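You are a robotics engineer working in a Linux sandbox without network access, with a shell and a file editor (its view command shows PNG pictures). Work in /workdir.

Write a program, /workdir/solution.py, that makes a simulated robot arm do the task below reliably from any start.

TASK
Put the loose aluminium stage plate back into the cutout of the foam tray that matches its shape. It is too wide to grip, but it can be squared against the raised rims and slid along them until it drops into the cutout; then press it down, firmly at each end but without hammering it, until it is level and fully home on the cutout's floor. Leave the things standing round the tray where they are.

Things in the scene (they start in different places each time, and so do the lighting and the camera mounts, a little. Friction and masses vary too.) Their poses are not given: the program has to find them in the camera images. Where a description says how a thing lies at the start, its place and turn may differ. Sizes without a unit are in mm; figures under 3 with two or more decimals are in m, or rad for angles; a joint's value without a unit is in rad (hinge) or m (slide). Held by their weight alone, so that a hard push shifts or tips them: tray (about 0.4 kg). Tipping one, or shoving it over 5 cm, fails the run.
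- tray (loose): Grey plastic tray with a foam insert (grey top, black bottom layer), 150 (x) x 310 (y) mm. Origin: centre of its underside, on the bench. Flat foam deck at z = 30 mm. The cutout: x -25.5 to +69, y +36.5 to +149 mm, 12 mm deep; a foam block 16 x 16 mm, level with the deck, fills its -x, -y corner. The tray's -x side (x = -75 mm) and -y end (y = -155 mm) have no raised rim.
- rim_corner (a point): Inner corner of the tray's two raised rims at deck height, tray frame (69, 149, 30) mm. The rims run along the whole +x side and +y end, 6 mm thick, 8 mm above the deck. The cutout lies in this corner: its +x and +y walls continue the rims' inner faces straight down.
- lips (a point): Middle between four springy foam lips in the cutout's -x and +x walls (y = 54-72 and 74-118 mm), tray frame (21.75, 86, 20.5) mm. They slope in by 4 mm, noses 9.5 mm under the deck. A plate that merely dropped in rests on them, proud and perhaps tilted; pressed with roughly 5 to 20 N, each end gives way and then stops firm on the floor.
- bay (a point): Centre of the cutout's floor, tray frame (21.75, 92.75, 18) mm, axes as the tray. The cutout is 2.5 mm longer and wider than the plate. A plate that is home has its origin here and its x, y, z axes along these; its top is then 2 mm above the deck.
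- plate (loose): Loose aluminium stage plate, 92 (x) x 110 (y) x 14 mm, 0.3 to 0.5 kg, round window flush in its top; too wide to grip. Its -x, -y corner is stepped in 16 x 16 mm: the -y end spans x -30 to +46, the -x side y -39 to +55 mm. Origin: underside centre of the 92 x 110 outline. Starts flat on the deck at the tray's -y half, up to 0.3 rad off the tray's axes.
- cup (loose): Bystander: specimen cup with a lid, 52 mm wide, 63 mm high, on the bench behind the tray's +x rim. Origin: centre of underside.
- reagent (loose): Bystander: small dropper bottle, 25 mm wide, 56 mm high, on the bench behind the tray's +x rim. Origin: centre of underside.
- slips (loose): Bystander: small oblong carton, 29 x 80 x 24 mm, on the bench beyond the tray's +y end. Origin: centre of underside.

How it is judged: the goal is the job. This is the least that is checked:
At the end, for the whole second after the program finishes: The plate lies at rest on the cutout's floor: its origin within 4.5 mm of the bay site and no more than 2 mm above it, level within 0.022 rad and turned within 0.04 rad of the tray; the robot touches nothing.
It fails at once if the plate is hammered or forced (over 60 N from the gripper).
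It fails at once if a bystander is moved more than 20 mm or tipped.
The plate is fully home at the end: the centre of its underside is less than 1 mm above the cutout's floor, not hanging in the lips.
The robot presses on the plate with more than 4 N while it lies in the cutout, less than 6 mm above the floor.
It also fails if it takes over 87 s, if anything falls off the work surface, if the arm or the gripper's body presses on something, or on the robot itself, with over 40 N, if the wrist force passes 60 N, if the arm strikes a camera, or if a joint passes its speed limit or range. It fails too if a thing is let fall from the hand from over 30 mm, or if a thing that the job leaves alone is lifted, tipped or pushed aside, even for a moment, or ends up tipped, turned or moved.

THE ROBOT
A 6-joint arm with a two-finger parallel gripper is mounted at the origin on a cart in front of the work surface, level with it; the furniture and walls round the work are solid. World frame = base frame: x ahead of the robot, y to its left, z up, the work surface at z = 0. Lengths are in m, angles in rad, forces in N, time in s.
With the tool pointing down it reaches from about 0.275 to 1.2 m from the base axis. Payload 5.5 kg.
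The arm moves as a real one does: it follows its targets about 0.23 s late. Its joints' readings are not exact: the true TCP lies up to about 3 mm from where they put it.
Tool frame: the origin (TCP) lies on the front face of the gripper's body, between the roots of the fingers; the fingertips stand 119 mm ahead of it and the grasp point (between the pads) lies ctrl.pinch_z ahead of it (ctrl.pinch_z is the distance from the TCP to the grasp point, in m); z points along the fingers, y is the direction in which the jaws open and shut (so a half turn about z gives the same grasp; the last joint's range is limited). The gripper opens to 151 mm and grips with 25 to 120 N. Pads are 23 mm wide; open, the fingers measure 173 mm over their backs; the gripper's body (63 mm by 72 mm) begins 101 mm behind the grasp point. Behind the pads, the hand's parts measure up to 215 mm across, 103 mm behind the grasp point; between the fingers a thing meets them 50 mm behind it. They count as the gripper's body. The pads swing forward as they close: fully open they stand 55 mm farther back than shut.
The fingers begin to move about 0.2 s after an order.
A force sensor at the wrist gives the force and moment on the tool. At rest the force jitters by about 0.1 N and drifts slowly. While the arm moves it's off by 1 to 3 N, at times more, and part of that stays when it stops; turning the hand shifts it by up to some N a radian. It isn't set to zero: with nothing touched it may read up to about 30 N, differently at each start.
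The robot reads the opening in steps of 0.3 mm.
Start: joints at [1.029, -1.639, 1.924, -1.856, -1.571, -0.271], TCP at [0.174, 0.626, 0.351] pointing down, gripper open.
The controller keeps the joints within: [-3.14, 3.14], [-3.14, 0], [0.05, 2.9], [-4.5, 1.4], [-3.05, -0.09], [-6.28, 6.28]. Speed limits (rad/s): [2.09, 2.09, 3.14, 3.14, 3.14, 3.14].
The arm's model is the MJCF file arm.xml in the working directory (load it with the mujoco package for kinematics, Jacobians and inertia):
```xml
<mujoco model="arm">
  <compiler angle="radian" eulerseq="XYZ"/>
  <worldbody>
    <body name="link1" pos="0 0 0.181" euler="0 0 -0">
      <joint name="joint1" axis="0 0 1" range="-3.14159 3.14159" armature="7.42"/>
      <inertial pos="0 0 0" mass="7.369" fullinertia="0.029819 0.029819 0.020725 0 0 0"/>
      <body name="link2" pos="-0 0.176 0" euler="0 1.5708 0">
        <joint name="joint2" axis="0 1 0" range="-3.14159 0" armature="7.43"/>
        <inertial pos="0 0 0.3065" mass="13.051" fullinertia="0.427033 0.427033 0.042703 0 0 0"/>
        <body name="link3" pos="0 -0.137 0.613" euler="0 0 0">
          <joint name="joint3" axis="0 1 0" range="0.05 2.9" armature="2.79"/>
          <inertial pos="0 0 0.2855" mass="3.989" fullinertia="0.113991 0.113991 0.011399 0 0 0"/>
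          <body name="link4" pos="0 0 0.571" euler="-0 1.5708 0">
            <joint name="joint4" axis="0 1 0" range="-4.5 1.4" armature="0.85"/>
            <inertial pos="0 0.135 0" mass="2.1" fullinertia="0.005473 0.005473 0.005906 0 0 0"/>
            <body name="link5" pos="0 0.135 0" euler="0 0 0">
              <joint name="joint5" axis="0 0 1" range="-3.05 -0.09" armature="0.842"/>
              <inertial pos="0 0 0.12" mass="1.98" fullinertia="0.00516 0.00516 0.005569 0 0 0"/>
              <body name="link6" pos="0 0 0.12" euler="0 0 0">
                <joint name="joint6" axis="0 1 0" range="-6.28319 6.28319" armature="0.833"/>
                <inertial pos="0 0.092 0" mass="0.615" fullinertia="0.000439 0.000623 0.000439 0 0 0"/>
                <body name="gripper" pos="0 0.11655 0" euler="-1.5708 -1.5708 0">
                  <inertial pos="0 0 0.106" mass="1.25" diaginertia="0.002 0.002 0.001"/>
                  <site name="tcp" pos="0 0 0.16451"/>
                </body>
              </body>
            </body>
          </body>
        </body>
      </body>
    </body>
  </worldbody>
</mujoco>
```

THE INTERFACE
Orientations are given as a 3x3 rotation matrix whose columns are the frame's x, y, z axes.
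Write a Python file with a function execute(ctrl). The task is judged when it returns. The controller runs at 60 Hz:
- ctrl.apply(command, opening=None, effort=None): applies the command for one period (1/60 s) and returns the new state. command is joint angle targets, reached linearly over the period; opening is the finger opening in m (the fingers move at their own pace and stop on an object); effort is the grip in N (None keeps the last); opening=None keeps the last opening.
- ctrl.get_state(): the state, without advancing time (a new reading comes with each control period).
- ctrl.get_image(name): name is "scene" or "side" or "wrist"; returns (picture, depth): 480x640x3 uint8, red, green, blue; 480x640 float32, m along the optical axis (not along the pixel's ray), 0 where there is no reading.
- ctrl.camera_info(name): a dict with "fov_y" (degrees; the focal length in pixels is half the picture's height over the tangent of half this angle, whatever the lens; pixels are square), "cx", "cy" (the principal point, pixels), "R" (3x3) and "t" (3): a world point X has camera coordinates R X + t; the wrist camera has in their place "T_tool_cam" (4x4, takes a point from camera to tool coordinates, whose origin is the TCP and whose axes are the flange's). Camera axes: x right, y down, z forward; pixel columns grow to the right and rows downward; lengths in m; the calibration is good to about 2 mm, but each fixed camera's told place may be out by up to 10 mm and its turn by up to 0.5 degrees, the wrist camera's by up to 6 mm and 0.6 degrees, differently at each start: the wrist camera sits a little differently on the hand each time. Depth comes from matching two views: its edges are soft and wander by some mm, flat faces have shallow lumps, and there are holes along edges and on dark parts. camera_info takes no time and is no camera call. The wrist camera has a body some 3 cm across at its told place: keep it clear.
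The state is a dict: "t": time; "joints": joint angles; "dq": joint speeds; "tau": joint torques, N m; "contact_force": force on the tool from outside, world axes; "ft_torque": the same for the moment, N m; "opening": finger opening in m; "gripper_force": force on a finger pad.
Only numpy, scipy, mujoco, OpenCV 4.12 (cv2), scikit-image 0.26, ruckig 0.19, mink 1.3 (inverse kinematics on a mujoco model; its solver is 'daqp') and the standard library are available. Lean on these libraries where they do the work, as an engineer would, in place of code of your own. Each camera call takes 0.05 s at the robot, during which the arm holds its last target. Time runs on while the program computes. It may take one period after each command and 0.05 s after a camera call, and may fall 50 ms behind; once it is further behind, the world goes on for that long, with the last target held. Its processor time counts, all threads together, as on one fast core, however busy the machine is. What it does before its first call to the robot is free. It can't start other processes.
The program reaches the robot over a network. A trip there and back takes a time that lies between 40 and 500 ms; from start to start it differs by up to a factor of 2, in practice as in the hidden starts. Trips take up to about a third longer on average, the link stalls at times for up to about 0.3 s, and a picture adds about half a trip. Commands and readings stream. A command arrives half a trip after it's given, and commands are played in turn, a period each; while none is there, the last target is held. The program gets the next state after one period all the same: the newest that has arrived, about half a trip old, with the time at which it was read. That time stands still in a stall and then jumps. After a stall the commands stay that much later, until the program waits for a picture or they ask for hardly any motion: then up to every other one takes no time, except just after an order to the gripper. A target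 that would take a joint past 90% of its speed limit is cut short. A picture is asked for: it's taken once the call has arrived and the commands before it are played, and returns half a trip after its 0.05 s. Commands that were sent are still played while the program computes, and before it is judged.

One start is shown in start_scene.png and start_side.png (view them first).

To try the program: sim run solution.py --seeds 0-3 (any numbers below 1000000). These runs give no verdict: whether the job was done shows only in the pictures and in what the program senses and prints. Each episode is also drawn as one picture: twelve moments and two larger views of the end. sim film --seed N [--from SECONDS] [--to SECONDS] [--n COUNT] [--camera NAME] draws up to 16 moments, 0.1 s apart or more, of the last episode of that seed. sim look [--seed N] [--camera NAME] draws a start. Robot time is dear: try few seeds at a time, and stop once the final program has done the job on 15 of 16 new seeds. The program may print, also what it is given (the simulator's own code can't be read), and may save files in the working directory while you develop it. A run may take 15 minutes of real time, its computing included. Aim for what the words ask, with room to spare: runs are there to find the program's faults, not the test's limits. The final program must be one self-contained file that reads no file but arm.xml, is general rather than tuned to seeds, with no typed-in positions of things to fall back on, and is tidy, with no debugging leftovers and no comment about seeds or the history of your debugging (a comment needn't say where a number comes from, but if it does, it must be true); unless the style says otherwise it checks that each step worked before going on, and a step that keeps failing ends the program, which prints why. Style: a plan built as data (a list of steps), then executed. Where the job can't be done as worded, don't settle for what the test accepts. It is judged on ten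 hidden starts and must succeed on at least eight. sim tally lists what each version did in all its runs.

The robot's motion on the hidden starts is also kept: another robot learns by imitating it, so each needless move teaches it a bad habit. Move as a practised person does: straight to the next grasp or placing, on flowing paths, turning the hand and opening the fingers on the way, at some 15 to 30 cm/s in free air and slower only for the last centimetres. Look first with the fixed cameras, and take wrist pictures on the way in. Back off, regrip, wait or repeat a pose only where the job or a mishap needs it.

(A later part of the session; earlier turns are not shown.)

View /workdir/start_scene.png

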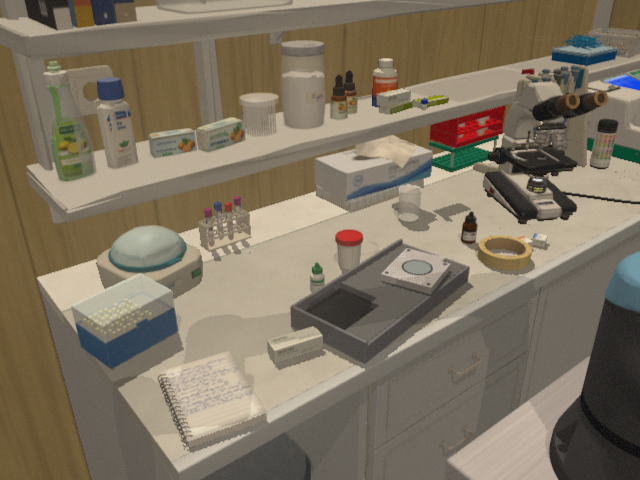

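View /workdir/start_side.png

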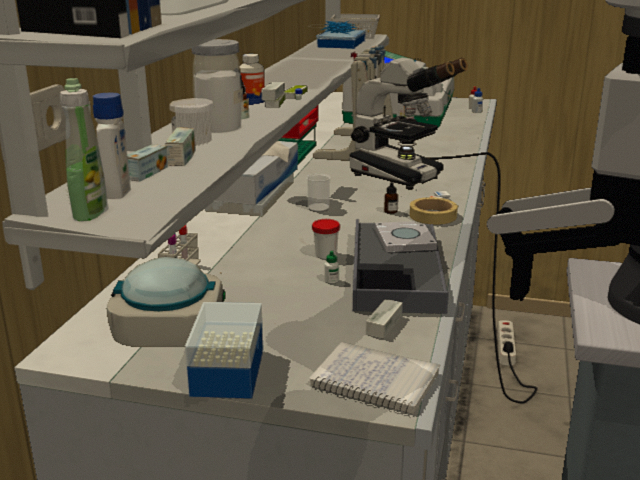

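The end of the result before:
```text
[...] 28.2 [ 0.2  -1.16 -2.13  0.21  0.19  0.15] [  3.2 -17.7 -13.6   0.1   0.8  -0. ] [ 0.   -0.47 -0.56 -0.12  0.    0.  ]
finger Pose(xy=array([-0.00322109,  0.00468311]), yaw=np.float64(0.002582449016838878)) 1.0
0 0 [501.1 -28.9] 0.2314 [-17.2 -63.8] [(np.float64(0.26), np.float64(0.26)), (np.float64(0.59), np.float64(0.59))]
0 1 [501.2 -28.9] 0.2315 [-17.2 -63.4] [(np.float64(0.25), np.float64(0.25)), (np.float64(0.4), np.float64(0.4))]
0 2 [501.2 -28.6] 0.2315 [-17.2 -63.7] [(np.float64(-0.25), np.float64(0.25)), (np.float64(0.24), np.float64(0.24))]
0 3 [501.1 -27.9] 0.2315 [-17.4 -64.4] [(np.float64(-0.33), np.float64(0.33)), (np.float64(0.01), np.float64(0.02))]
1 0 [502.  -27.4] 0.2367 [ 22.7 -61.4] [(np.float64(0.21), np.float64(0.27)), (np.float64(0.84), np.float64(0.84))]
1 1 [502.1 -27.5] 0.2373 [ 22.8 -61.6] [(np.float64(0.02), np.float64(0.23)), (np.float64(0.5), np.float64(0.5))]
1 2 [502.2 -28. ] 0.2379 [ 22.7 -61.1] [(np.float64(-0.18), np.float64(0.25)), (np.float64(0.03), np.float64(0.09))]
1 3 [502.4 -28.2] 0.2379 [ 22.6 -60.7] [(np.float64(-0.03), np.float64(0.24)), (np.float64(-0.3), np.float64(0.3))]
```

```bash
cd /workdir; cat > solution.py <<'E'
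"""Slide the stage plate along the tray's rims into its cutout and press it home.

The tray weighs little and would slide before a rim could be felt, so the pushes are measured out
with the wrist camera, which is calibrated on the fingertips in its own picture. The presses are
felt with the wrist force sensor. PLAN, at the end of the file, lists the steps.
"""
from collections import Counter
from dataclasses import dataclass
from typing import Callable

import cv2
import mink
import mujoco
import numpy as np
from ruckig import InputParameter, Ruckig, Trajectory
from scipy.ndimage import gaussian_filter1d, map_coordinates
from scipy.optimize import least_squares
from scipy.spatial.transform import Rotation

cv2.setNumThreads(1)

MM = 1e-3
DT = 1 / 60

# Tray and plate, each in its own frame.
FLOOR_Z, DECK_Z, RIM_Z = 18 * MM, 30 * MM, 38 * MM
RIM_X, RIM_Y = 69 * MM, 149 * MM
BAY = np.array([21.75, 92.75]) * MM
PLATE_HALF = np.array([46, 55]) * MM
PLATE_THICKNESS = 14 * MM
HOME_TOP_Z = FLOOR_Z + PLATE_THICKNESS
TRAY_OUTLINE = np.array([(-75, -155), (75, -155), (75, 155), (-75, 155)]) * MM
PLATE_OUTLINE = np.array([(-30, -55), (46, -55), (46, 55), (-46, 55), (-46, -39), (-30, -39)]) * MM

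# The hand pushes and presses with both fingertips, a fixed distance apart.
OPENING = 45 * MM
FINGER_LENGTH = 115.6 * MM      # TCP to fingertips at this opening
FINGER_FRONT = 11.5 * MM        # half a pad's width
FINGER_OFFSET = 5 * MM          # along the pushed side, away from the plate's stepped corner
TOWARDS_SIDE_RIM, TOWARDS_END_RIM = 0.0, np.pi / 2

# Fingertip places in the tray's frame.
SURVEY_POINT = np.array([-80, -45, 130]) * MM
INSPECTION_POINT = np.array([22, 40, 90]) * MM
PUSH_Z = DECK_Z + 4.5 * MM
HOP_Z = DECK_Z + PLATE_THICKNESS + 14 * MM
CLEARANCE = 8 * MM              # from the plate while coming down beside it
SNUG = 0.5 * MM                 # pushes aim this far into the side rim
PRESS_Y = {"near": -42 * MM, "far": 38 * MM}    # in the plate's frame

TRAVEL_SPEED, NEAR_SPEED, DESCENT_SPEED, PUSH_SPEED, CREEP_SPEED = 0.30, 0.18, 0.08, 0.07, 0.02
TURN_RADIUS = 0.12              # path length that a radian of turning counts as
SETTLE_TIME = 0.4

BUMP_FORCE = 20.0               # ends a move in free air or a push
FIRM_FORCE = 23.0               # ends a press
OVERLOAD_FORCE = 45.0           # ends the moves into and out of a press
PRESS_LEAD = 1.0 * MM           # the arm's servos answer this much lag with about 25 N
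MAX_ATTEMPTS = 3


class StepFailed(Exception):
    """Something unforeseen happened, so that what was measured can no longer be trusted."""


# ---------------------------------------------------------------- geometry

def turn(yaw):
    c, s = np.cos(yaw), np.sin(yaw)
    return np.array([[c, -s], [s, c]])


@dataclass
class Pose:
    """Place and heading of a level frame in its parent frame."""
    xy: np.ndarray
    yaw: float

    def to_parent(self, points):
        return np.asarray(points) @ turn(self.yaw).T + self.xy

    def to_local(self, points):
        return (np.asarray(points) - self.xy) @ turn(self.yaw)

    def relative_to(self, other):
        return Pose(other.to_local(self.xy), self.yaw - other.yaw)


def plane_height(plane, xy):
    return np.asarray(xy) @ plane[:2] + plane[2]


def fit_plane(points):
    """Robust (a, b, c) of z = a x + b y + c."""
    if len(points) < 100:
        raise StepFailed("too few depth readings on a surface that should be in view")
    design = np.c_[points[:, :2], np.ones(len(points))]
    keep = np.ones(len(points), bool)
    for _ in range(4):
        plane = np.linalg.lstsq(design[keep], points[keep, 2], rcond=None)[0]
        error = np.abs(points[:, 2] - design @ plane)
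        keep = error <= 3.5 * np.median(error[keep])
    return plane


# ---------------------------------------------------------------- vision

class View:
    """A picture with its depth and the camera's pose (axes, origin) in the world."""

    def __init__(self, picture, depth, info, axes, origin):
        self.grey = cv2.cvtColor(picture, cv2.COLOR_RGB2GRAY).astype(np.float32)
        self.depth = depth
        self.focal = depth.shape[0] / 2 / np.tan(np.radians(info["fov_y"]) / 2)
        self.centre = np.array([info["cx"], info["cy"]])
        self.axes, self.origin = axes, origin

    def project(self, points):
        """Pixels and depths of world points."""
        local = (points - self.origin) @ self.axes
        return local[..., :2] / local[..., 2:] * self.focal + self.centre, local[..., 2]

    def cloud(self, stride):
        """World points that have a depth reading, and their brightness."""
        rows, cols = (stride * i for i in np.nonzero(self.depth[::stride, ::stride]))
        rays = np.c_[(np.c_[cols, rows] - self.centre) / self.focal, np.ones(len(rows))] @ self.axes.T
        return self.origin + rays * self.depth[rows, cols, None], self.grey[rows, cols]

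    def level_on_deck(self, pivot):
        """Correct the camera's tilt and height so that the bench is level and the deck at DECK_Z."""
        points, _ = self.cloud(stride=5)
        bench = fit_plane(points[np.abs(points[:, 2]) < 15 * MM])
        on_deck = np.abs(points[:, 2] - plane_height(bench, points[:, :2]) - DECK_Z) < 4 * MM
        if on_deck.sum() < 100:
            raise StepFailed("the wrist camera does not see the tray's deck")
        tilt = Rotation.from_rotvec([-bench[1], bench[0], 0]).as_matrix()
        deck = pivot + (points[on_deck] - pivot) @ tilt.T
        self.axes = tilt @ self.axes
        self.origin = pivot + tilt @ (self.origin - pivot) + [0, 0, DECK_Z - np.median(deck[:, 2])]


def match_outline(xy, votes, outline, yaws, cell):
    """Pose that puts the +1 votes inside the outline and the -1 votes round it, and its score (up to 1)."""
    if not np.any(votes > 0):
        return None, 0.0
    half = int((np.linalg.norm(outline, axis=1).max() + 20 * MM) / cell)
    corner = xy[votes > 0].min(0) - half * cell
    size = ((xy[votes > 0].max(0) - corner) / cell).astype(int) + half + 2
    index = np.round((xy - corner) / cell).astype(int)
    inside = np.all((index >= 0) & (index < size), axis=1)
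    flat = index[inside, 1] * size[0] + index[inside, 0]
    total, count = (cv2.blur(np.bincount(flat, weights, size.prod()).reshape(size[::-1]), (3, 3))
                    for weights in (votes[inside], np.ones(len(flat))))
    chart = (total / np.maximum(count, 1e-3)).astype(np.float32)

    matches = []
    for yaw in yaws:
        polygon = [np.round((outline @ turn(yaw).T / cell + half) * 16).astype(np.int32)]
        stencil = np.zeros((2 * half + 1,) * 2, np.float32)
        cv2.polylines(stencil, polygon, True, -1, int(30 * MM / cell), shift=4)
        cv2.fillPoly(stencil, polygon, 1, shift=4)
        _, score, _, at = cv2.minMaxLoc(cv2.matchTemplate(chart, stencil, cv2.TM_CCORR))
        matches.append((Pose(corner + (np.array(at) + half) * cell, yaw), score / np.abs(stencil).sum()))
    return max(matches, key=lambda match: match[1])


def find_tray_from_afar(view):
    """Rough tray pose: a dark slab of the tray's size and height on the bright bench."""
    points, grey = view.cloud(stride=2)
    in_reach = (np.linalg.norm(points[:, :2], axis=1) < 1.0) & (points[:, 0] > 0.275)
    points, grey = points[in_reach], grey[in_reach]
    bench = np.abs(points[:, 2]) < 25 * MM
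    height = points[:, 2] - plane_height(fit_plane(points[bench]), points[:, :2])
    dark = grey < 0.7 * np.median(grey[bench])
    votes = (dark & (np.abs(height - DECK_Z) < 20 * MM)) * 1.0 - (~dark & (np.abs(height) < 25 * MM))
    low = np.abs(height) < 60 * MM
    tray, score = match_outline(points[low, :2], votes[low], TRAY_OUTLINE, np.arange(-1.2, 1.21, 0.06), 5 * MM)
    if score < 0.42:
        raise StepFailed("the scene camera shows nothing of the tray's size and shape")
    return tray


def find_tray_and_plate(view, rough_yaw):
    """World poses of the tray and the plate, to a few mm, from the heights in a wrist view."""
    points, _ = view.cloud(stride=3)
    points = points[np.abs(points[:, 2] - DECK_Z) < 40 * MM]
    xy, z = points[:, :2], points[:, 2]
    tray, score = match_outline(xy, np.sign(z - FLOOR_Z + 3 * MM), TRAY_OUTLINE,
                                rough_yaw + np.arange(-0.2, 0.21, 0.02), 3 * MM)
    if score < 0.6:
        raise StepFailed("the wrist camera cannot make out the tray")
    local = tray.to_local(xy)
    inside = np.all((local > TRAY_OUTLINE[0] - 30 * MM) & (local < np.array([RIM_X, RIM_Y]) - 4 * MM), axis=1)
    plate, score = match_outline(xy[inside], np.sign(z[inside] - DECK_Z - 2.5 * MM), PLATE_OUTLINE,
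                                 tray.yaw + np.arange(-0.5, 0.51, 0.04), 2 * MM)
    if score < 0.5:     # nothing stands proud of the deck: the plate can only be deep in the cutout
        plate = Pose(tray.to_parent(BAY), tray.yaw)
    return tray, plate


def plate_top(view, plate):
    """Plane of the plate's top in the plate's frame, from the depth readings over it."""
    points, _ = view.cloud(stride=3)
    local = np.c_[plate.to_local(points[:, :2]), points[:, 2]]
    over = np.all(np.abs(local[:, :2]) < PLATE_HALF - 8 * MM, axis=1)
    over &= np.any(local[:, :2] > 24 * MM - PLATE_HALF, axis=1)      # not the stepped corner
    over &= (local[:, 2] > DECK_Z - 4 * MM) & (local[:, 2] < HOP_Z)
    return fit_plane(local[over])


def outline_edges(outline, heights, contrast):
    """Edges (start, end, height, contrast) of an anticlockwise outline; +1 contrast is brighter outside."""
    heights = np.broadcast_to(heights, len(outline))
    return [(a, b, z, contrast) for a, b, z in zip(outline, np.roll(outline, -1, axis=0), heights)]


def fingertip_edges(opening, z):
    """The black fingertips' inner and front edges, in the hand's frame."""
    gap, front = opening / 2, FINGER_FRONT
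    lines = [((-6 * MM, gap), (6 * MM, gap)), ((front, gap + 4 * MM), (front, gap + 8 * MM)),
             ((6 * MM, -gap), (-6 * MM, -gap)), ((front, -gap - 8 * MM), (front, -gap - 4 * MM))]
    return [(np.array(a), np.array(b), z, +1) for a, b in lines]


def fit_edges(view, edges, guess, reaches, slope=(0, 0), piece=8 * MM, may_be_hidden=True):
    """Refine a pose until the model's edges lie on the picture's brightness steps.

    Each round searches its reach in pixels to either side of every short piece of edge. slope tilts
    the model in its own frame. Returns the pose and the share of visible pieces that agree with it.
    """
    pieces = []
    for a, b, z, contrast in edges:
        marks = np.linspace(a, b, max(1, int(np.linalg.norm(b - a) / piece)) + 1)
        pieces += [(np.linspace(p, q, 9)[1:-1], z, contrast) for p, q in zip(marks, marks[1:])]
    local, heights, contrasts = map(np.array, zip(*pieces))
    heights = heights[:, None] + local @ slope
    brightness = np.log(view.grey + 10)

    def project(x):
        return view.project(np.dstack([Pose(x[:2], x[2]).to_parent(local), heights]))

    def sample(image, pixels, order):
        return map_coordinates(image, [pixels[..., 1], pixels[..., 0]], order=order, cval=np.nan)

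    # Unknowns: x, y, yaw, and the pixels by which blur and bevels shift all edges outward.
    x = start = np.r_[guess.xy, guess.yaw, 0.0]
    spread = np.array([20 * MM, 20 * MM, 0.2, 1.5])
    for reach in reaches:
        pixels, distance = project(x)
        along = pixels[:, -1] - pixels[:, 0]
        outward = along[:, ::-1] * [-1, 1] / np.linalg.norm(along, axis=1, keepdims=True)
        offsets = np.arange(-reach - 1, reach + 1.01, 0.25)
        strips = pixels[:, :, None] + outward[:, None, None] * offsets[:, None]
        rise = gaussian_filter1d(sample(brightness, strips, 1).mean(1), 2.5, order=1)[:, 4:-4]
        visible = np.isfinite(rise).all(1)
        if may_be_hidden:
            depth = sample(view.depth, strips, 0)
            visible &= ~((depth > 0) & (depth < distance[..., None] - 18 * MM)).any((1, 2))
            visible &= (depth > 0).mean((1, 2)) > 0.5
        rise = np.nan_to_num(rise) * contrasts[:, None]
        peak = rise.argmax(1)
        found = visible & (rise.max(1) > 0.005) & (peak > 0) & (peak < rise.shape[1] - 1)
        seen = pixels.mean(1) + outward * offsets[4 + peak, None]

        def misfit(x):
            return ((project(x)[0].mean(1) - seen) * outward).sum(1)[found] + x[3]

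        x = least_squares(lambda x: np.r_[misfit(x), (x - start) / spread], x, x_scale=spread, ftol=1e-4,
                          loss="soft_l1" if reach > 3 else "cauchy", f_scale=0.5).x
    return Pose(x[:2], x[2]), np.sum(np.abs(misfit(x)) < 1.2) / max(visible.sum(), 1)


# ---------------------------------------------------------------- motion

@dataclass
class Leg:
    """A straight move to a hand pose; the next leg sets in blend metres before its end."""
    goal: np.ndarray
    speed: float
    blend: float = 0.0


def distance_profile(length, speed):
    """Distance covered after each control period of a jerk-limited move from rest to rest."""
    request, move = InputParameter(1), Trajectory(1)
    request.current_position, request.target_position = [0.0], [length]
    request.max_velocity, request.max_acceleration, request.max_jerk = [speed], [0.7], [5.0]
    Ruckig(1).calculate(request, move)
    times = np.minimum(np.arange(DT, move.duration + DT, DT), move.duration)
    return np.array([move.at_time(t)[0][0] for t in times])


def flowing_path(start, legs):
    """Hand poses, one per control period, of the legs overlapped at their corners."""
    parts, begin, previous = [], 0, start
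    for leg in legs:
        move = leg.goal - previous
        length = max(np.linalg.norm(move * [1, 1, 1, TURN_RADIUS]), 1e-6)
        covered = distance_profile(length, leg.speed)
        parts.append((begin + np.arange(len(covered)), covered / length, move))
        begin += min(np.searchsorted(covered, length - leg.blend) + 1, len(covered))
        previous = leg.goal
    ticks = np.arange(max(span[-1] for span, _, _ in parts) + 1)
    return start + sum(np.outer(np.interp(ticks, span, share, left=0), move) for span, share, move in parts)


class Arm:
    """The arm with its tool pointing down.

    A hand pose is (x, y, z, yaw): the point midway between the fingertips, and the heading of the
    side of the hand that carries the wrist camera, which is the side that pushes.
    """

    def __init__(self, ctrl):
        self.ctrl = ctrl
        model = mujoco.MjModel.from_xml_path("arm.xml")
        self.commanded, self.measured = mink.Configuration(model), mink.Configuration(model)
        self.task = mink.FrameTask("tcp", "site", position_cost=1.0, orientation_cost=0.3)
        self.limits = [mink.ConfigurationLimit(model)]
        self.state = ctrl.get_state()
        self.commanded.update(self.state["joints"])
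        self.target = self.hand()
        self.force_zero = self.state["contact_force"]

    def tool(self):
        """Measured axes and origin of the tool frame."""
        self.measured.update(self.state["joints"])
        frame = self.measured.get_transform_frame_to_world("tcp", "site").as_matrix()
        return frame[:3, :3], frame[:3, 3]

    def hand(self):
        """Measured hand pose."""
        axes, origin = self.tool()
        return np.r_[origin + axes[:, 2] * FINGER_LENGTH, np.arctan2(axes[1, 0], axes[0, 0])]

    def force(self):
        return self.state["contact_force"] - self.force_zero

    def send(self, hand):
        """Command a hand pose for one period."""
        frame = np.diag([1.0, -1.0, -1.0, 1.0])
        frame[:2, :2] = turn(hand[3]) @ frame[:2, :2]
        frame[:3, 3] = hand[:3] + [0, 0, FINGER_LENGTH]
        self.task.set_target(mink.SE3.from_matrix(frame))
        for _ in range(2):
            velocity = mink.solve_ik(self.commanded, [self.task], DT, "daqp", damping=1e-9, limits=self.limits)
            self.commanded.integrate_inplace(velocity, DT)
        self.target = np.array(hand)
        self.state = self.ctrl.apply(self.commanded.q, opening=OPENING)

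    def hold(self, seconds):
        for _ in range(round(seconds / DT)):
            self.send(self.target)

    def follow(self, legs, force_limit=BUMP_FORCE):
        """Run through the legs in one motion; if the hand meets something firm, go back to where it did."""
        for hand in flowing_path(self.target, legs):
            self.send(hand)
            force = np.linalg.norm(self.force())
            if force > force_limit:
                for back in flowing_path(self.target, [Leg(self.hand(), NEAR_SPEED)]):
                    self.send(back)
                raise StepFailed(f"the hand met {force:.0f} N on its way")

    def lift_off(self):
        """Legs that part the fingers from the plate they pushed and raise them above it."""
        if self.target[2] > HOP_Z - MM:
            return []
        back = self.target - np.r_[turn(self.target[3]) @ [4 * MM, 0], 0, 0]
        return [Leg(back, PUSH_SPEED, 3 * MM), Leg(np.r_[back[:2], HOP_Z, back[3]], NEAR_SPEED, 8 * MM)]

    def press_until_firm(self, firm_force):
        """Go down until the hand stands still against this force; returns the force and the height.

        The target only ever leads the measured hand by a little, which bounds the force however late
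        the readings come. Against resistance the lead grows slowly until the force is reached.
        """
        lead, firm_for, deadline = PRESS_LEAD, 0.0, self.state["t"] + 12.0
        while firm_for < 0.2:
            force, height = self.force()[2], self.hand()[2]
            if height < HOME_TOP_Z - 6 * MM or self.state["t"] > deadline:
                raise StepFailed("the press found no firm stop")
            target = self.target.copy()
            if force >= firm_force:
                firm_for += DT
            else:
                firm_for = 0.0
                lead = lead + 0.3 * MM * DT if force > 12.0 else PRESS_LEAD
                target[2] = np.clip(height - lead, target[2] - 5 * MM * DT, target[2])
            self.send(target)
        return force, height


# ---------------------------------------------------------------- the job

class Job:
    """The actions and checks of the plan, and what is known of the tray and the plate."""

    def __init__(self, ctrl):
        self.ctrl, self.arm = ctrl, Arm(ctrl)
        self.wrist_info = ctrl.camera_info("wrist")
        mount = np.array(self.wrist_info["T_tool_cam"])
        self.mount = mount[:3, :3], mount[:3, 3]
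        self.finger_front = FINGER_FRONT
        self.firm_force = FIRM_FORCE
        self.tray = None            # pose in the world
        self.plate = None           # pose in the tray's frame
        self.top = None             # plane of the plate's top in the plate's frame
        self.stops = {}             # height at which the hand stopped firm, for each end pressed

    def at(self, x, y, z, heading):
        """Hand pose given in the tray's frame."""
        return np.r_[self.tray.to_parent([x, y]), z, self.tray.yaw + heading]

    def is_behind_plate(self, heading):
        """Whether the fingers are still down from a push in this direction."""
        return self.arm.target[2] < PUSH_Z + MM and abs(self.arm.target[3] - self.tray.yaw - heading) < 0.1

    # ---- measuring

    def wrist_view(self):
        self.arm.hold(SETTLE_TIME)
        picture, depth = self.ctrl.get_image("wrist")
        self.arm.state = self.ctrl.get_state()
        if self.arm.target[2] > HOP_Z - MM:
            self.arm.force_zero = self.arm.state["contact_force"]
        axes, origin = self.arm.tool()
        view = View(picture, depth, self.wrist_info, axes @ self.mount[0], origin + axes @ self.mount[1])
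        view.level_on_deck(pivot=self.arm.hand()[:3])
        return view

    def calibrate_mount(self, view):
        """Shift the camera until the fingertips it sees are where the arm says they are."""
        hand = self.arm.hand()
        told = Pose(hand[:2], hand[3])
        edges = fingertip_edges(self.arm.state["opening"], hand[2])
        seen, agreement = fit_edges(view, edges, told, (16, 16, 4, 2), piece=4 * MM, may_be_hidden=False)
        if agreement < 0.6:
            raise StepFailed("the wrist camera cannot make out the fingertips")
        view.origin[:2] += told.xy - seen.xy
        axes, origin = self.arm.tool()
        self.mount = axes.T @ view.axes, axes.T @ (view.origin - origin)

    def measure(self, view, tray, plate):
        """Refine the guessed world poses of the tray and the plate, and keep them."""
        edges = outline_edges(TRAY_OUTLINE, (DECK_Z, RIM_Z, RIM_Z, DECK_Z), +1)
        tray, tray_agreement = fit_edges(view, edges, tray, (8, 3, 2))
        top = plate_top(view, plate)
        edges = outline_edges(PLATE_OUTLINE, top[2], -1)
        plate, plate_agreement = fit_edges(view, edges, plate, (8, 3, 2), slope=top[:2])
        if min(tray_agreement, plate_agreement) < 0.5:
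            raise StepFailed("the tray or the plate is not where it was expected")
        self.tray, self.plate, self.top = tray, plate.relative_to(tray), top

    def measure_again(self, expected_xy):
        """Look from where the hand is, expecting the plate square to the tray at this place."""
        self.measure(self.wrist_view(), self.tray, Pose(self.tray.to_parent(expected_xy), self.tray.yaw))

    def corner_heights(self):
        """How far each corner of the plate is above home."""
        return plane_height(self.top, PLATE_OUTLINE) - HOME_TOP_Z

    def describe(self):
        if self.plate is None:
            return "plate not measured"
        x, y = self.plate.xy / MM
        heights = self.corner_heights() / MM
        return (f"tray at {np.round(self.tray.xy / MM, 1)} mm, {self.tray.yaw:.3f} rad; plate on it at "
                f"({x:.1f}, {y:.1f}) mm, {self.plate.yaw:.3f} rad, "
                f"{heights.min():.1f} to {heights.max():.1f} mm above home")

    # ---- actions

    def find_tray(self):
        info = self.ctrl.camera_info("scene")
        axes = np.array(info["R"]).T
        self.tray = find_tray_from_afar(View(*self.ctrl.get_image("scene"), info, axes, -axes @ info["t"]))

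    def survey(self):
        self.arm.follow(self.arm.lift_off() + [Leg(self.at(*SURVEY_POINT, TOWARDS_SIDE_RIM), TRAVEL_SPEED)])
        view = self.wrist_view()
        self.calibrate_mount(view)
        self.measure(view, *find_tray_and_plate(view, self.tray.yaw))

    def push(self, heading, start, end):
        """Legs that bring the fingers down at start and push to end, slowly for the last bit."""
        start, end = np.array(start), np.array(end)
        creep = Leg(self.at(*end, PUSH_Z, heading), CREEP_SPEED)
        if self.is_behind_plate(heading):
            return [creep]
        distance = np.linalg.norm(end - start)
        almost = end + (start - end) * min(7 * MM / distance, 1)
        return self.arm.lift_off() + [Leg(self.at(*start, HOP_Z, heading), NEAR_SPEED, 10 * MM),
                                      Leg(self.at(*start, PUSH_Z, heading), DESCENT_SPEED, 3 * MM),
                                      Leg(self.at(*almost, PUSH_Z, heading), PUSH_SPEED, 2 * MM), creep]

    def square(self):
        y = self.plate.xy[1] + FINGER_OFFSET
        start = self.plate.to_parent(PLATE_OUTLINE)[:, 0].min() - self.finger_front - CLEARANCE
        end = RIM_X - 2 * PLATE_HALF[0] - self.finger_front + SNUG
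        self.arm.follow(self.push(TOWARDS_SIDE_RIM, (start, y), (end, y)))
        self.measure_again([RIM_X - PLATE_HALF[0], self.plate.xy[1]])
        # The plate now rests against the fingers, which shows exactly where their front faces are.
        touched = self.plate.to_parent([-PLATE_HALF[0], FINGER_OFFSET])[0]
        front = touched - self.tray.to_local(self.arm.hand()[:2])[0]
        self.finger_front = np.clip(front, FINGER_FRONT - 3 * MM, FINGER_FRONT + 3 * MM)

    def slide(self):
        start = self.plate.to_parent([FINGER_OFFSET, -PLATE_HALF[1] - self.finger_front - CLEARANCE])
        end = (RIM_X - PLATE_HALF[0] + FINGER_OFFSET + SNUG, RIM_Y - 2 * PLATE_HALF[1] - self.finger_front)
        self.arm.follow(self.push(TOWARDS_END_RIM, start, end))
        over_near_end = self.at(BAY[0], BAY[1] + PRESS_Y["near"], HOP_Z, TOWARDS_END_RIM)
        self.arm.follow(self.arm.lift_off() + [Leg(over_near_end, NEAR_SPEED)])
        self.measure_again(BAY)

    def press(self, end):
        """Press one end of the plate: briskly while it can only be on the lips, then by feel."""
        x, y = BAY[0], BAY[1] + PRESS_Y[end]
        proud = HOME_TOP_Z + self.corner_heights().max()
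        feel_from = min(self.stops.values()) + 1.2 * MM if self.stops else HOME_TOP_Z + 2.5 * MM
        above = max(proud + 8 * MM, RIM_Z + 8 * MM)
        self.arm.follow([Leg(self.at(x, y, above, TOWARDS_END_RIM), NEAR_SPEED, 5 * MM),
                         Leg(self.at(x, y, max(proud, feel_from), TOWARDS_END_RIM), DESCENT_SPEED, 2 * MM),
                         Leg(self.at(x, y, feel_from, TOWARDS_END_RIM), CREEP_SPEED)], OVERLOAD_FORCE)
        try:
            force, self.stops[end] = self.arm.press_until_firm(self.firm_force)
        finally:
            self.arm.follow([Leg(self.at(x, y, above, TOWARDS_END_RIM), NEAR_SPEED)], np.inf)
        print(f"  {end} end firm at {force:.0f} N, fingertips at z = {self.stops[end] / MM:.1f} mm")

    def inspect(self):
        self.arm.follow([Leg(self.at(*INSPECTION_POINT, TOWARDS_END_RIM), NEAR_SPEED)], OVERLOAD_FORCE)
        self.measure_again(BAY)
        if not self.is_home():
            self.stops = {}
            self.firm_force += 4.0

    def withdraw(self):
        raised = np.r_[self.arm.target[:2], max(self.arm.target[2], INSPECTION_POINT[2]), self.arm.target[3]]
        self.arm.follow(self.arm.lift_off() + [Leg(raised, NEAR_SPEED)], np.inf)

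    # ---- checks

    def is_square(self):
        gap = RIM_X - PLATE_HALF[0] - self.plate.xy[0]
        return self.is_in_cutout() or (gap < 1.5 * MM and abs(self.plate.yaw) < 0.03)

    def is_in_cutout(self):
        in_place = np.all(np.abs(self.plate.xy - BAY) < 3 * MM) and abs(self.plate.yaw) < 0.04
        return in_place and self.corner_heights().max() < DECK_Z - FLOOR_Z - 1 * MM

    def is_home(self):
        return self.is_in_cutout() and self.top[2] - HOME_TOP_Z < 0.7 * MM and np.hypot(*self.top[:2]) < 0.015


@dataclass
class Step:
    name: str
    act: Callable[[Job], None]
    is_done: Callable[[Job], bool]


PLAN = [
    Step("find the tray", Job.find_tray, lambda job: job.tray is not None),
    Step("look at the tray and the plate", Job.survey, lambda job: job.plate is not None),
    Step("square the plate against the side rim", Job.square, Job.is_square),
    Step("slide the plate into the cutout", Job.slide, Job.is_in_cutout),
    Step("press the near end", lambda job: job.press("near"), lambda job: "near" in job.stops),
    Step("press the far end", lambda job: job.press("far"), lambda job: "far" in job.stops),
    Step("withdraw and see that the plate is home", Job.inspect, Job.is_home),
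]


def execute(ctrl):
    """Always carry out the first step of the plan whose result is not (or no longer) there."""
    job, attempts, trouble = Job(ctrl), Counter(), ""
    while step := next((step for step in PLAN if not step.is_done(job)), None):
        if attempts[step.name] == MAX_ATTEMPTS:
            print(f"Giving up: could not {step.name} in {MAX_ATTEMPTS} attempts ({trouble}).")
            job.withdraw()
            return
        attempts[step.name] += 1
        try:
            step.act(job)
            worked, trouble = step.is_done(job), job.describe()
        except StepFailed as failure:
            worked, trouble, job.plate = False, str(failure), None
        print(f"{job.arm.state['t']:5.1f} s {step.name}: {'ok' if worked else 'FAILED'}, {trouble}")
    print("The plate is home.")
E
cat > dev/tail.py <<'E'


LOG, PICS = [], []
_send, _view, _fit, _execute, _cal, _sq = Arm.send, Job.wrist_view, fit_edges, execute, Job.calibrate_mount, Job.square
def send(self, hand):
    _send(self, hand); LOG.append((self.target, self.hand(), self.state))
Arm.send = send
def fit_edges(view, edges, guess, *a, **k):
    p, g = _fit(view, edges, guess, *a, **k); r = p.relative_to(guess)
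    print('      fit', len(edges), np.round(r.xy*1e3, 1), round(r.yaw, 4), round(g, 2)); return p, g
def sq(self):
    _sq(self); print('      front %.2f' % (self.finger_front*1e3))
PLAN[2].act = sq
class W:
    def __init__(s, c): s.c = c
    def __getattr__(s, n): return getattr(s.c, n)
    def get_image(s, n):
        r = s.c.get_image(n)
        if n == 'wrist': PICS.append((*r, s.c.camera_info(n), s.c.get_state(), LOG[-1][0], len(LOG)))
        return r
def execute(ctrl):
    import pickle
    _execute(W(ctrl))
    name = '/workdir/dev/run_%d.pkl' % (abs(hash(float(ctrl.camera_info('scene')['t'][0]))) % 100000)
    print(name); pickle.dump((LOG, PICS), open(name, 'wb'))
E
cat solution.py dev/tail.py > trial.py; sim run trial.py --seeds 0,2,3,4
```

```text
seed 0: ran (7.43 s, 0.36 s of it while the program computed)
  peaks (forces smoothed over 0.04 s; joint_speed as a share of its limit): {'wrist_N': 1.18, 'joint_speed': 0.37}
  printed:
      0.0 s find the tray: ok, plate not measured
          fit 4 [-3.6 -0.7] 0.0054 1.0
          fit 4 [-2.9  1.3] 0.0012 0.12
          fit 6 [-0.1 -0.8] -0.0055 0.94
      4.1 s look at the tray and the plate: FAILED, the tray or the plate is not where it was expected
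          fit 4 [0. 0.] 0.0078 1.0
          fit 4 [-4.   1.6] -0.0062 0.21
          fit 6 [ 1.2 -1.7] -0.0057 0.9
      5.0 s look at the tray and the plate: FAILED, the tray or the plate is not where it was expected
          fit 4 [-0.  0.] 0.0051 1.0
          fit 4 [-6.   1.9] -0.0119 0.2
          fit 6 [-0.7 -2.1] -0.0041 0.9
      5.8 s look at the tray and the plate: FAILED, the tray or the plate is not where it was expected
    Giving up: could not look at the tray and the plate in 3 attempts (the tray or the plate is not where it was expected).
    /workdir/dev/run_20544.pkl
seed 2: ran (22.26 s, 0.23 s of it while the program computed)
  peaks (forces smoothed over 0.04 s; joint_speed as a share of its limit): {'wrist_N': 4.01, 'joint_speed': 0.44}
  printed:
      0.0 s find the tray: ok, plate not measured
          fit 4 [-4.  -0.9] -0.0007 1.0
          fit 4 [ 1.9 -2.4] -0.0109 0.76
          fit 6 [2.1 0.1] -0.015 1.0
      4.4 s look at the tray and the plate: ok, tray at [537.8 -88.7] mm, -0.211 rad; plate on it at (-14.1, -63.4) mm, -0.144 rad, 11.9 to 12.1 mm above home
          fit 4 [ 0.9 -2.4] 0.002 0.85
          fit 6 [0.5 6.3] -0.0015 0.79
          front 11.85
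      7.4 s square the plate against the side rim: ok, tray at [538.2 -91.2] mm, -0.209 rad; plate on it at (22.5, -54.7) mm, -0.004 rad, 12.0 to 12.3 mm above home
          fit 4 [-0.2 -0.6] 0.0002 0.96
          fit 6 [-0.3  1.1] 0.0133 0.88
     14.0 s slide the plate into the cutout: FAILED, tray at [537.8 -91.7] mm, -0.209 rad; plate on it at (21.7, 94.4) mm, 0.013 rad, 0.2 to 14.6 mm above home
          fit 4 [-0.  -0.1] -0.0004 0.98
          fit 6 [0.1 1.4] 0.0131 0.85
     17.2 s slide the plate into the cutout: FAILED, tray at [537.8 -91.8] mm, -0.209 rad; plate on it at (21.8, 94.2) mm, 0.014 rad, 0.3 to 14.6 mm above home
          fit 4 [-0.1  0.7] -0.0002 1.0
          fit 6 [-0.1  2.2] 0.013 0.85
     20.2 s slide the plate into the cutout: FAILED, tray at [537.9 -91. ] mm, -0.209 rad; plate on it at (21.7, 94.2) mm, 0.013 rad, 0.3 to 14.7 mm above home
    Giving up: could not slide the plate into the cutout in 3 attempts (tray at [537.9 -91. ] mm, -0.209 rad; plate on it at (21.7, 94.2) mm, 0.013 rad, 0.3 to 14.7 mm above home).
    /workdir/dev/run_14816.pkl
seed 3: ran (26.05 s, 0.23 s of it while the program computed)
  peaks (forces smoothed over 0.04 s; joint_speed as a share of its limit): {'wrist_N': 31.33, 'joint_speed': 0.42}
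  printed:
      0.0 s find the tray: ok, plate not measured
          fit 4 [-0.2  0.8] -0.0 1.0
          fit 4 [-0.6  0.8] -0.0017 0.96
          fit 6 [0.1 0.6] 0.0139 1.0
      4.2 s look at the tray and the plate: ok, tray at [476.5 -70. ] mm, 0.038 rad; plate on it at (-18.4, -65.4) mm, -0.204 rad, 11.9 to 12.2 mm above home
          fit 4 [1.  0.8] 0.0041 1.0
          fit 6 [0.9 0.5] 0.0001 0.54
          front 12.19
      7.3 s square the plate against the side rim: ok, tray at [477.5 -69.1] mm, 0.042 rad; plate on it at (22.6, -65.8) mm, -0.004 rad, 12.1 to 12.6 mm above home
          fit 4 [-0.4  0.6] 0.0005 1.0
          fit 6 [-1.3  0.2] 0.0003 1.0
     14.2 s slide the plate into the cutout: ok, tray at [477.  -68.5] mm, 0.043 rad; plate on it at (21.0, 92.3) mm, -0.000 rad, 2.9 to 8.8 mm above home
      near end firm at 26 N, fingertips at z = 31.0 mm
     19.2 s press the near end: ok, tray at [477.  -68.5] mm, 0.043 rad; plate on it at (21.0, 92.3) mm, -0.000 rad, 2.9 to 8.8 mm above home
      far end firm at 27 N, fingertips at z = 31.1 mm
     23.0 s press the far end: ok, tray at [477.  -68.5] mm, 0.043 rad; plate on it at (21.0, 92.3) mm, -0.000 rad, 2.9 to 8.8 mm above home
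          fit 4 [ 0.4 -0.5] 0.0005 1.0
          fit 6 [ 0.2 -1.1] 0.0006 1.0
     24.6 s withdraw and see that the plate is home: ok, tray at [477.5 -69. ] mm, 0.043 rad; plate on it at (21.6, 92.2) mm, 0.000 rad, -0.4 to -0.2 mm above home
    The plate is home.
    /workdir/dev/run_44192.pkl
seed 4: ran (18.83 s, 0.5 s of it while the program computed)
  peaks (forces smoothed over 0.04 s; joint_speed as a share of its limit): {'wrist_N': 2.77, 'joint_speed': 0.39}
  printed:
      0.0 s find the tray: ok, plate not measured
          fit 4 [-0.4  0.6] 0.0034 1.0
          fit 4 [-0.1 -3.6] -0.0112 0.88
          fit 6 [1.2 0.2] -0.0229 1.0
      4.0 s look at the tray and the plate: ok, tray at [5.616e+02 4.000e-01] mm, -0.211 rad; plate on it at (-6.3, -66.6) mm, -0.192 rad, 9.7 to 13.0 mm above home
          fit 4 [-2.4 -0. ] -0.0158 0.03
          fit 6 [1.9 0.4] 0.0027 0.58
      7.1 s square the plate against the side rim: FAILED, the tray or the plate is not where it was expected
          fit 4 [ 0.2 -0.1] 0.0079 1.0
          fit 4 [-3. -0.] 0.0071 0.38
          fit 6 [3.2 0. ] -0.0141 1.0
      9.2 s look at the tray and the plate: FAILED, the tray or the plate is not where it was expected
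          fit 4 [-0.1  0. ] 0.0072 1.0
          fit 4 [-5.1  1. ] 0.0066 0.54
          fit 6 [ 2.1 -0.7] -0.014 1.0
     10.1 s look at the tray and the plate: ok, tray at [560.3   3.7] mm, -0.205 rad; plate on it at (26.6, -58.7) mm, -0.001 rad, 12.3 to 12.4 mm above home
          fit 4 [0.4 1.3] -0.004 0.43
          fit 6 [2.9 1.6] 0.0099 1.0
     16.7 s slide the plate into the cutout: FAILED, the tray or the plate is not where it was expected
    Giving up: could not look at the tray and the plate in 3 attempts (the tray or the plate is not where it was expected).
    /workdir/dev/run_24992.pkl
seed 0 drawn, picture: /workdir/pics/film_27_0.png
seed 2 drawn, picture: /workdir/pics/film_27_2.png
seed 3 drawn, picture: /workdir/pics/film_27_3.png
seed 4 drawn, picture: /workdir/pics/film_27_4.png
4 run
```

```bash
cd /workdir; cat > dev/m.py <<'E'
import pickle,sys,numpy as np,cv2
ims=[]
for a in sys.argv[1:]:
    f,i=a.split(':');L,P=pickle.load(open(f'dev/run_{f}.pkl','rb'));ims.append(P[int(i)][0][:,:,::-1])
while len(ims)%2:ims.append(ims[0]*0)
cv2.imwrite('dev/c.png',np.vstack([np.hstack(ims[i:i+2]) for i in range(0,len(ims),2)]))
E
python dev/m.py 20544:0 24992:0 24992:1 24992:4 14816:1 14816:2
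```

View /workdir/dev/c.png

View /workdir/pics/film_27_2.png

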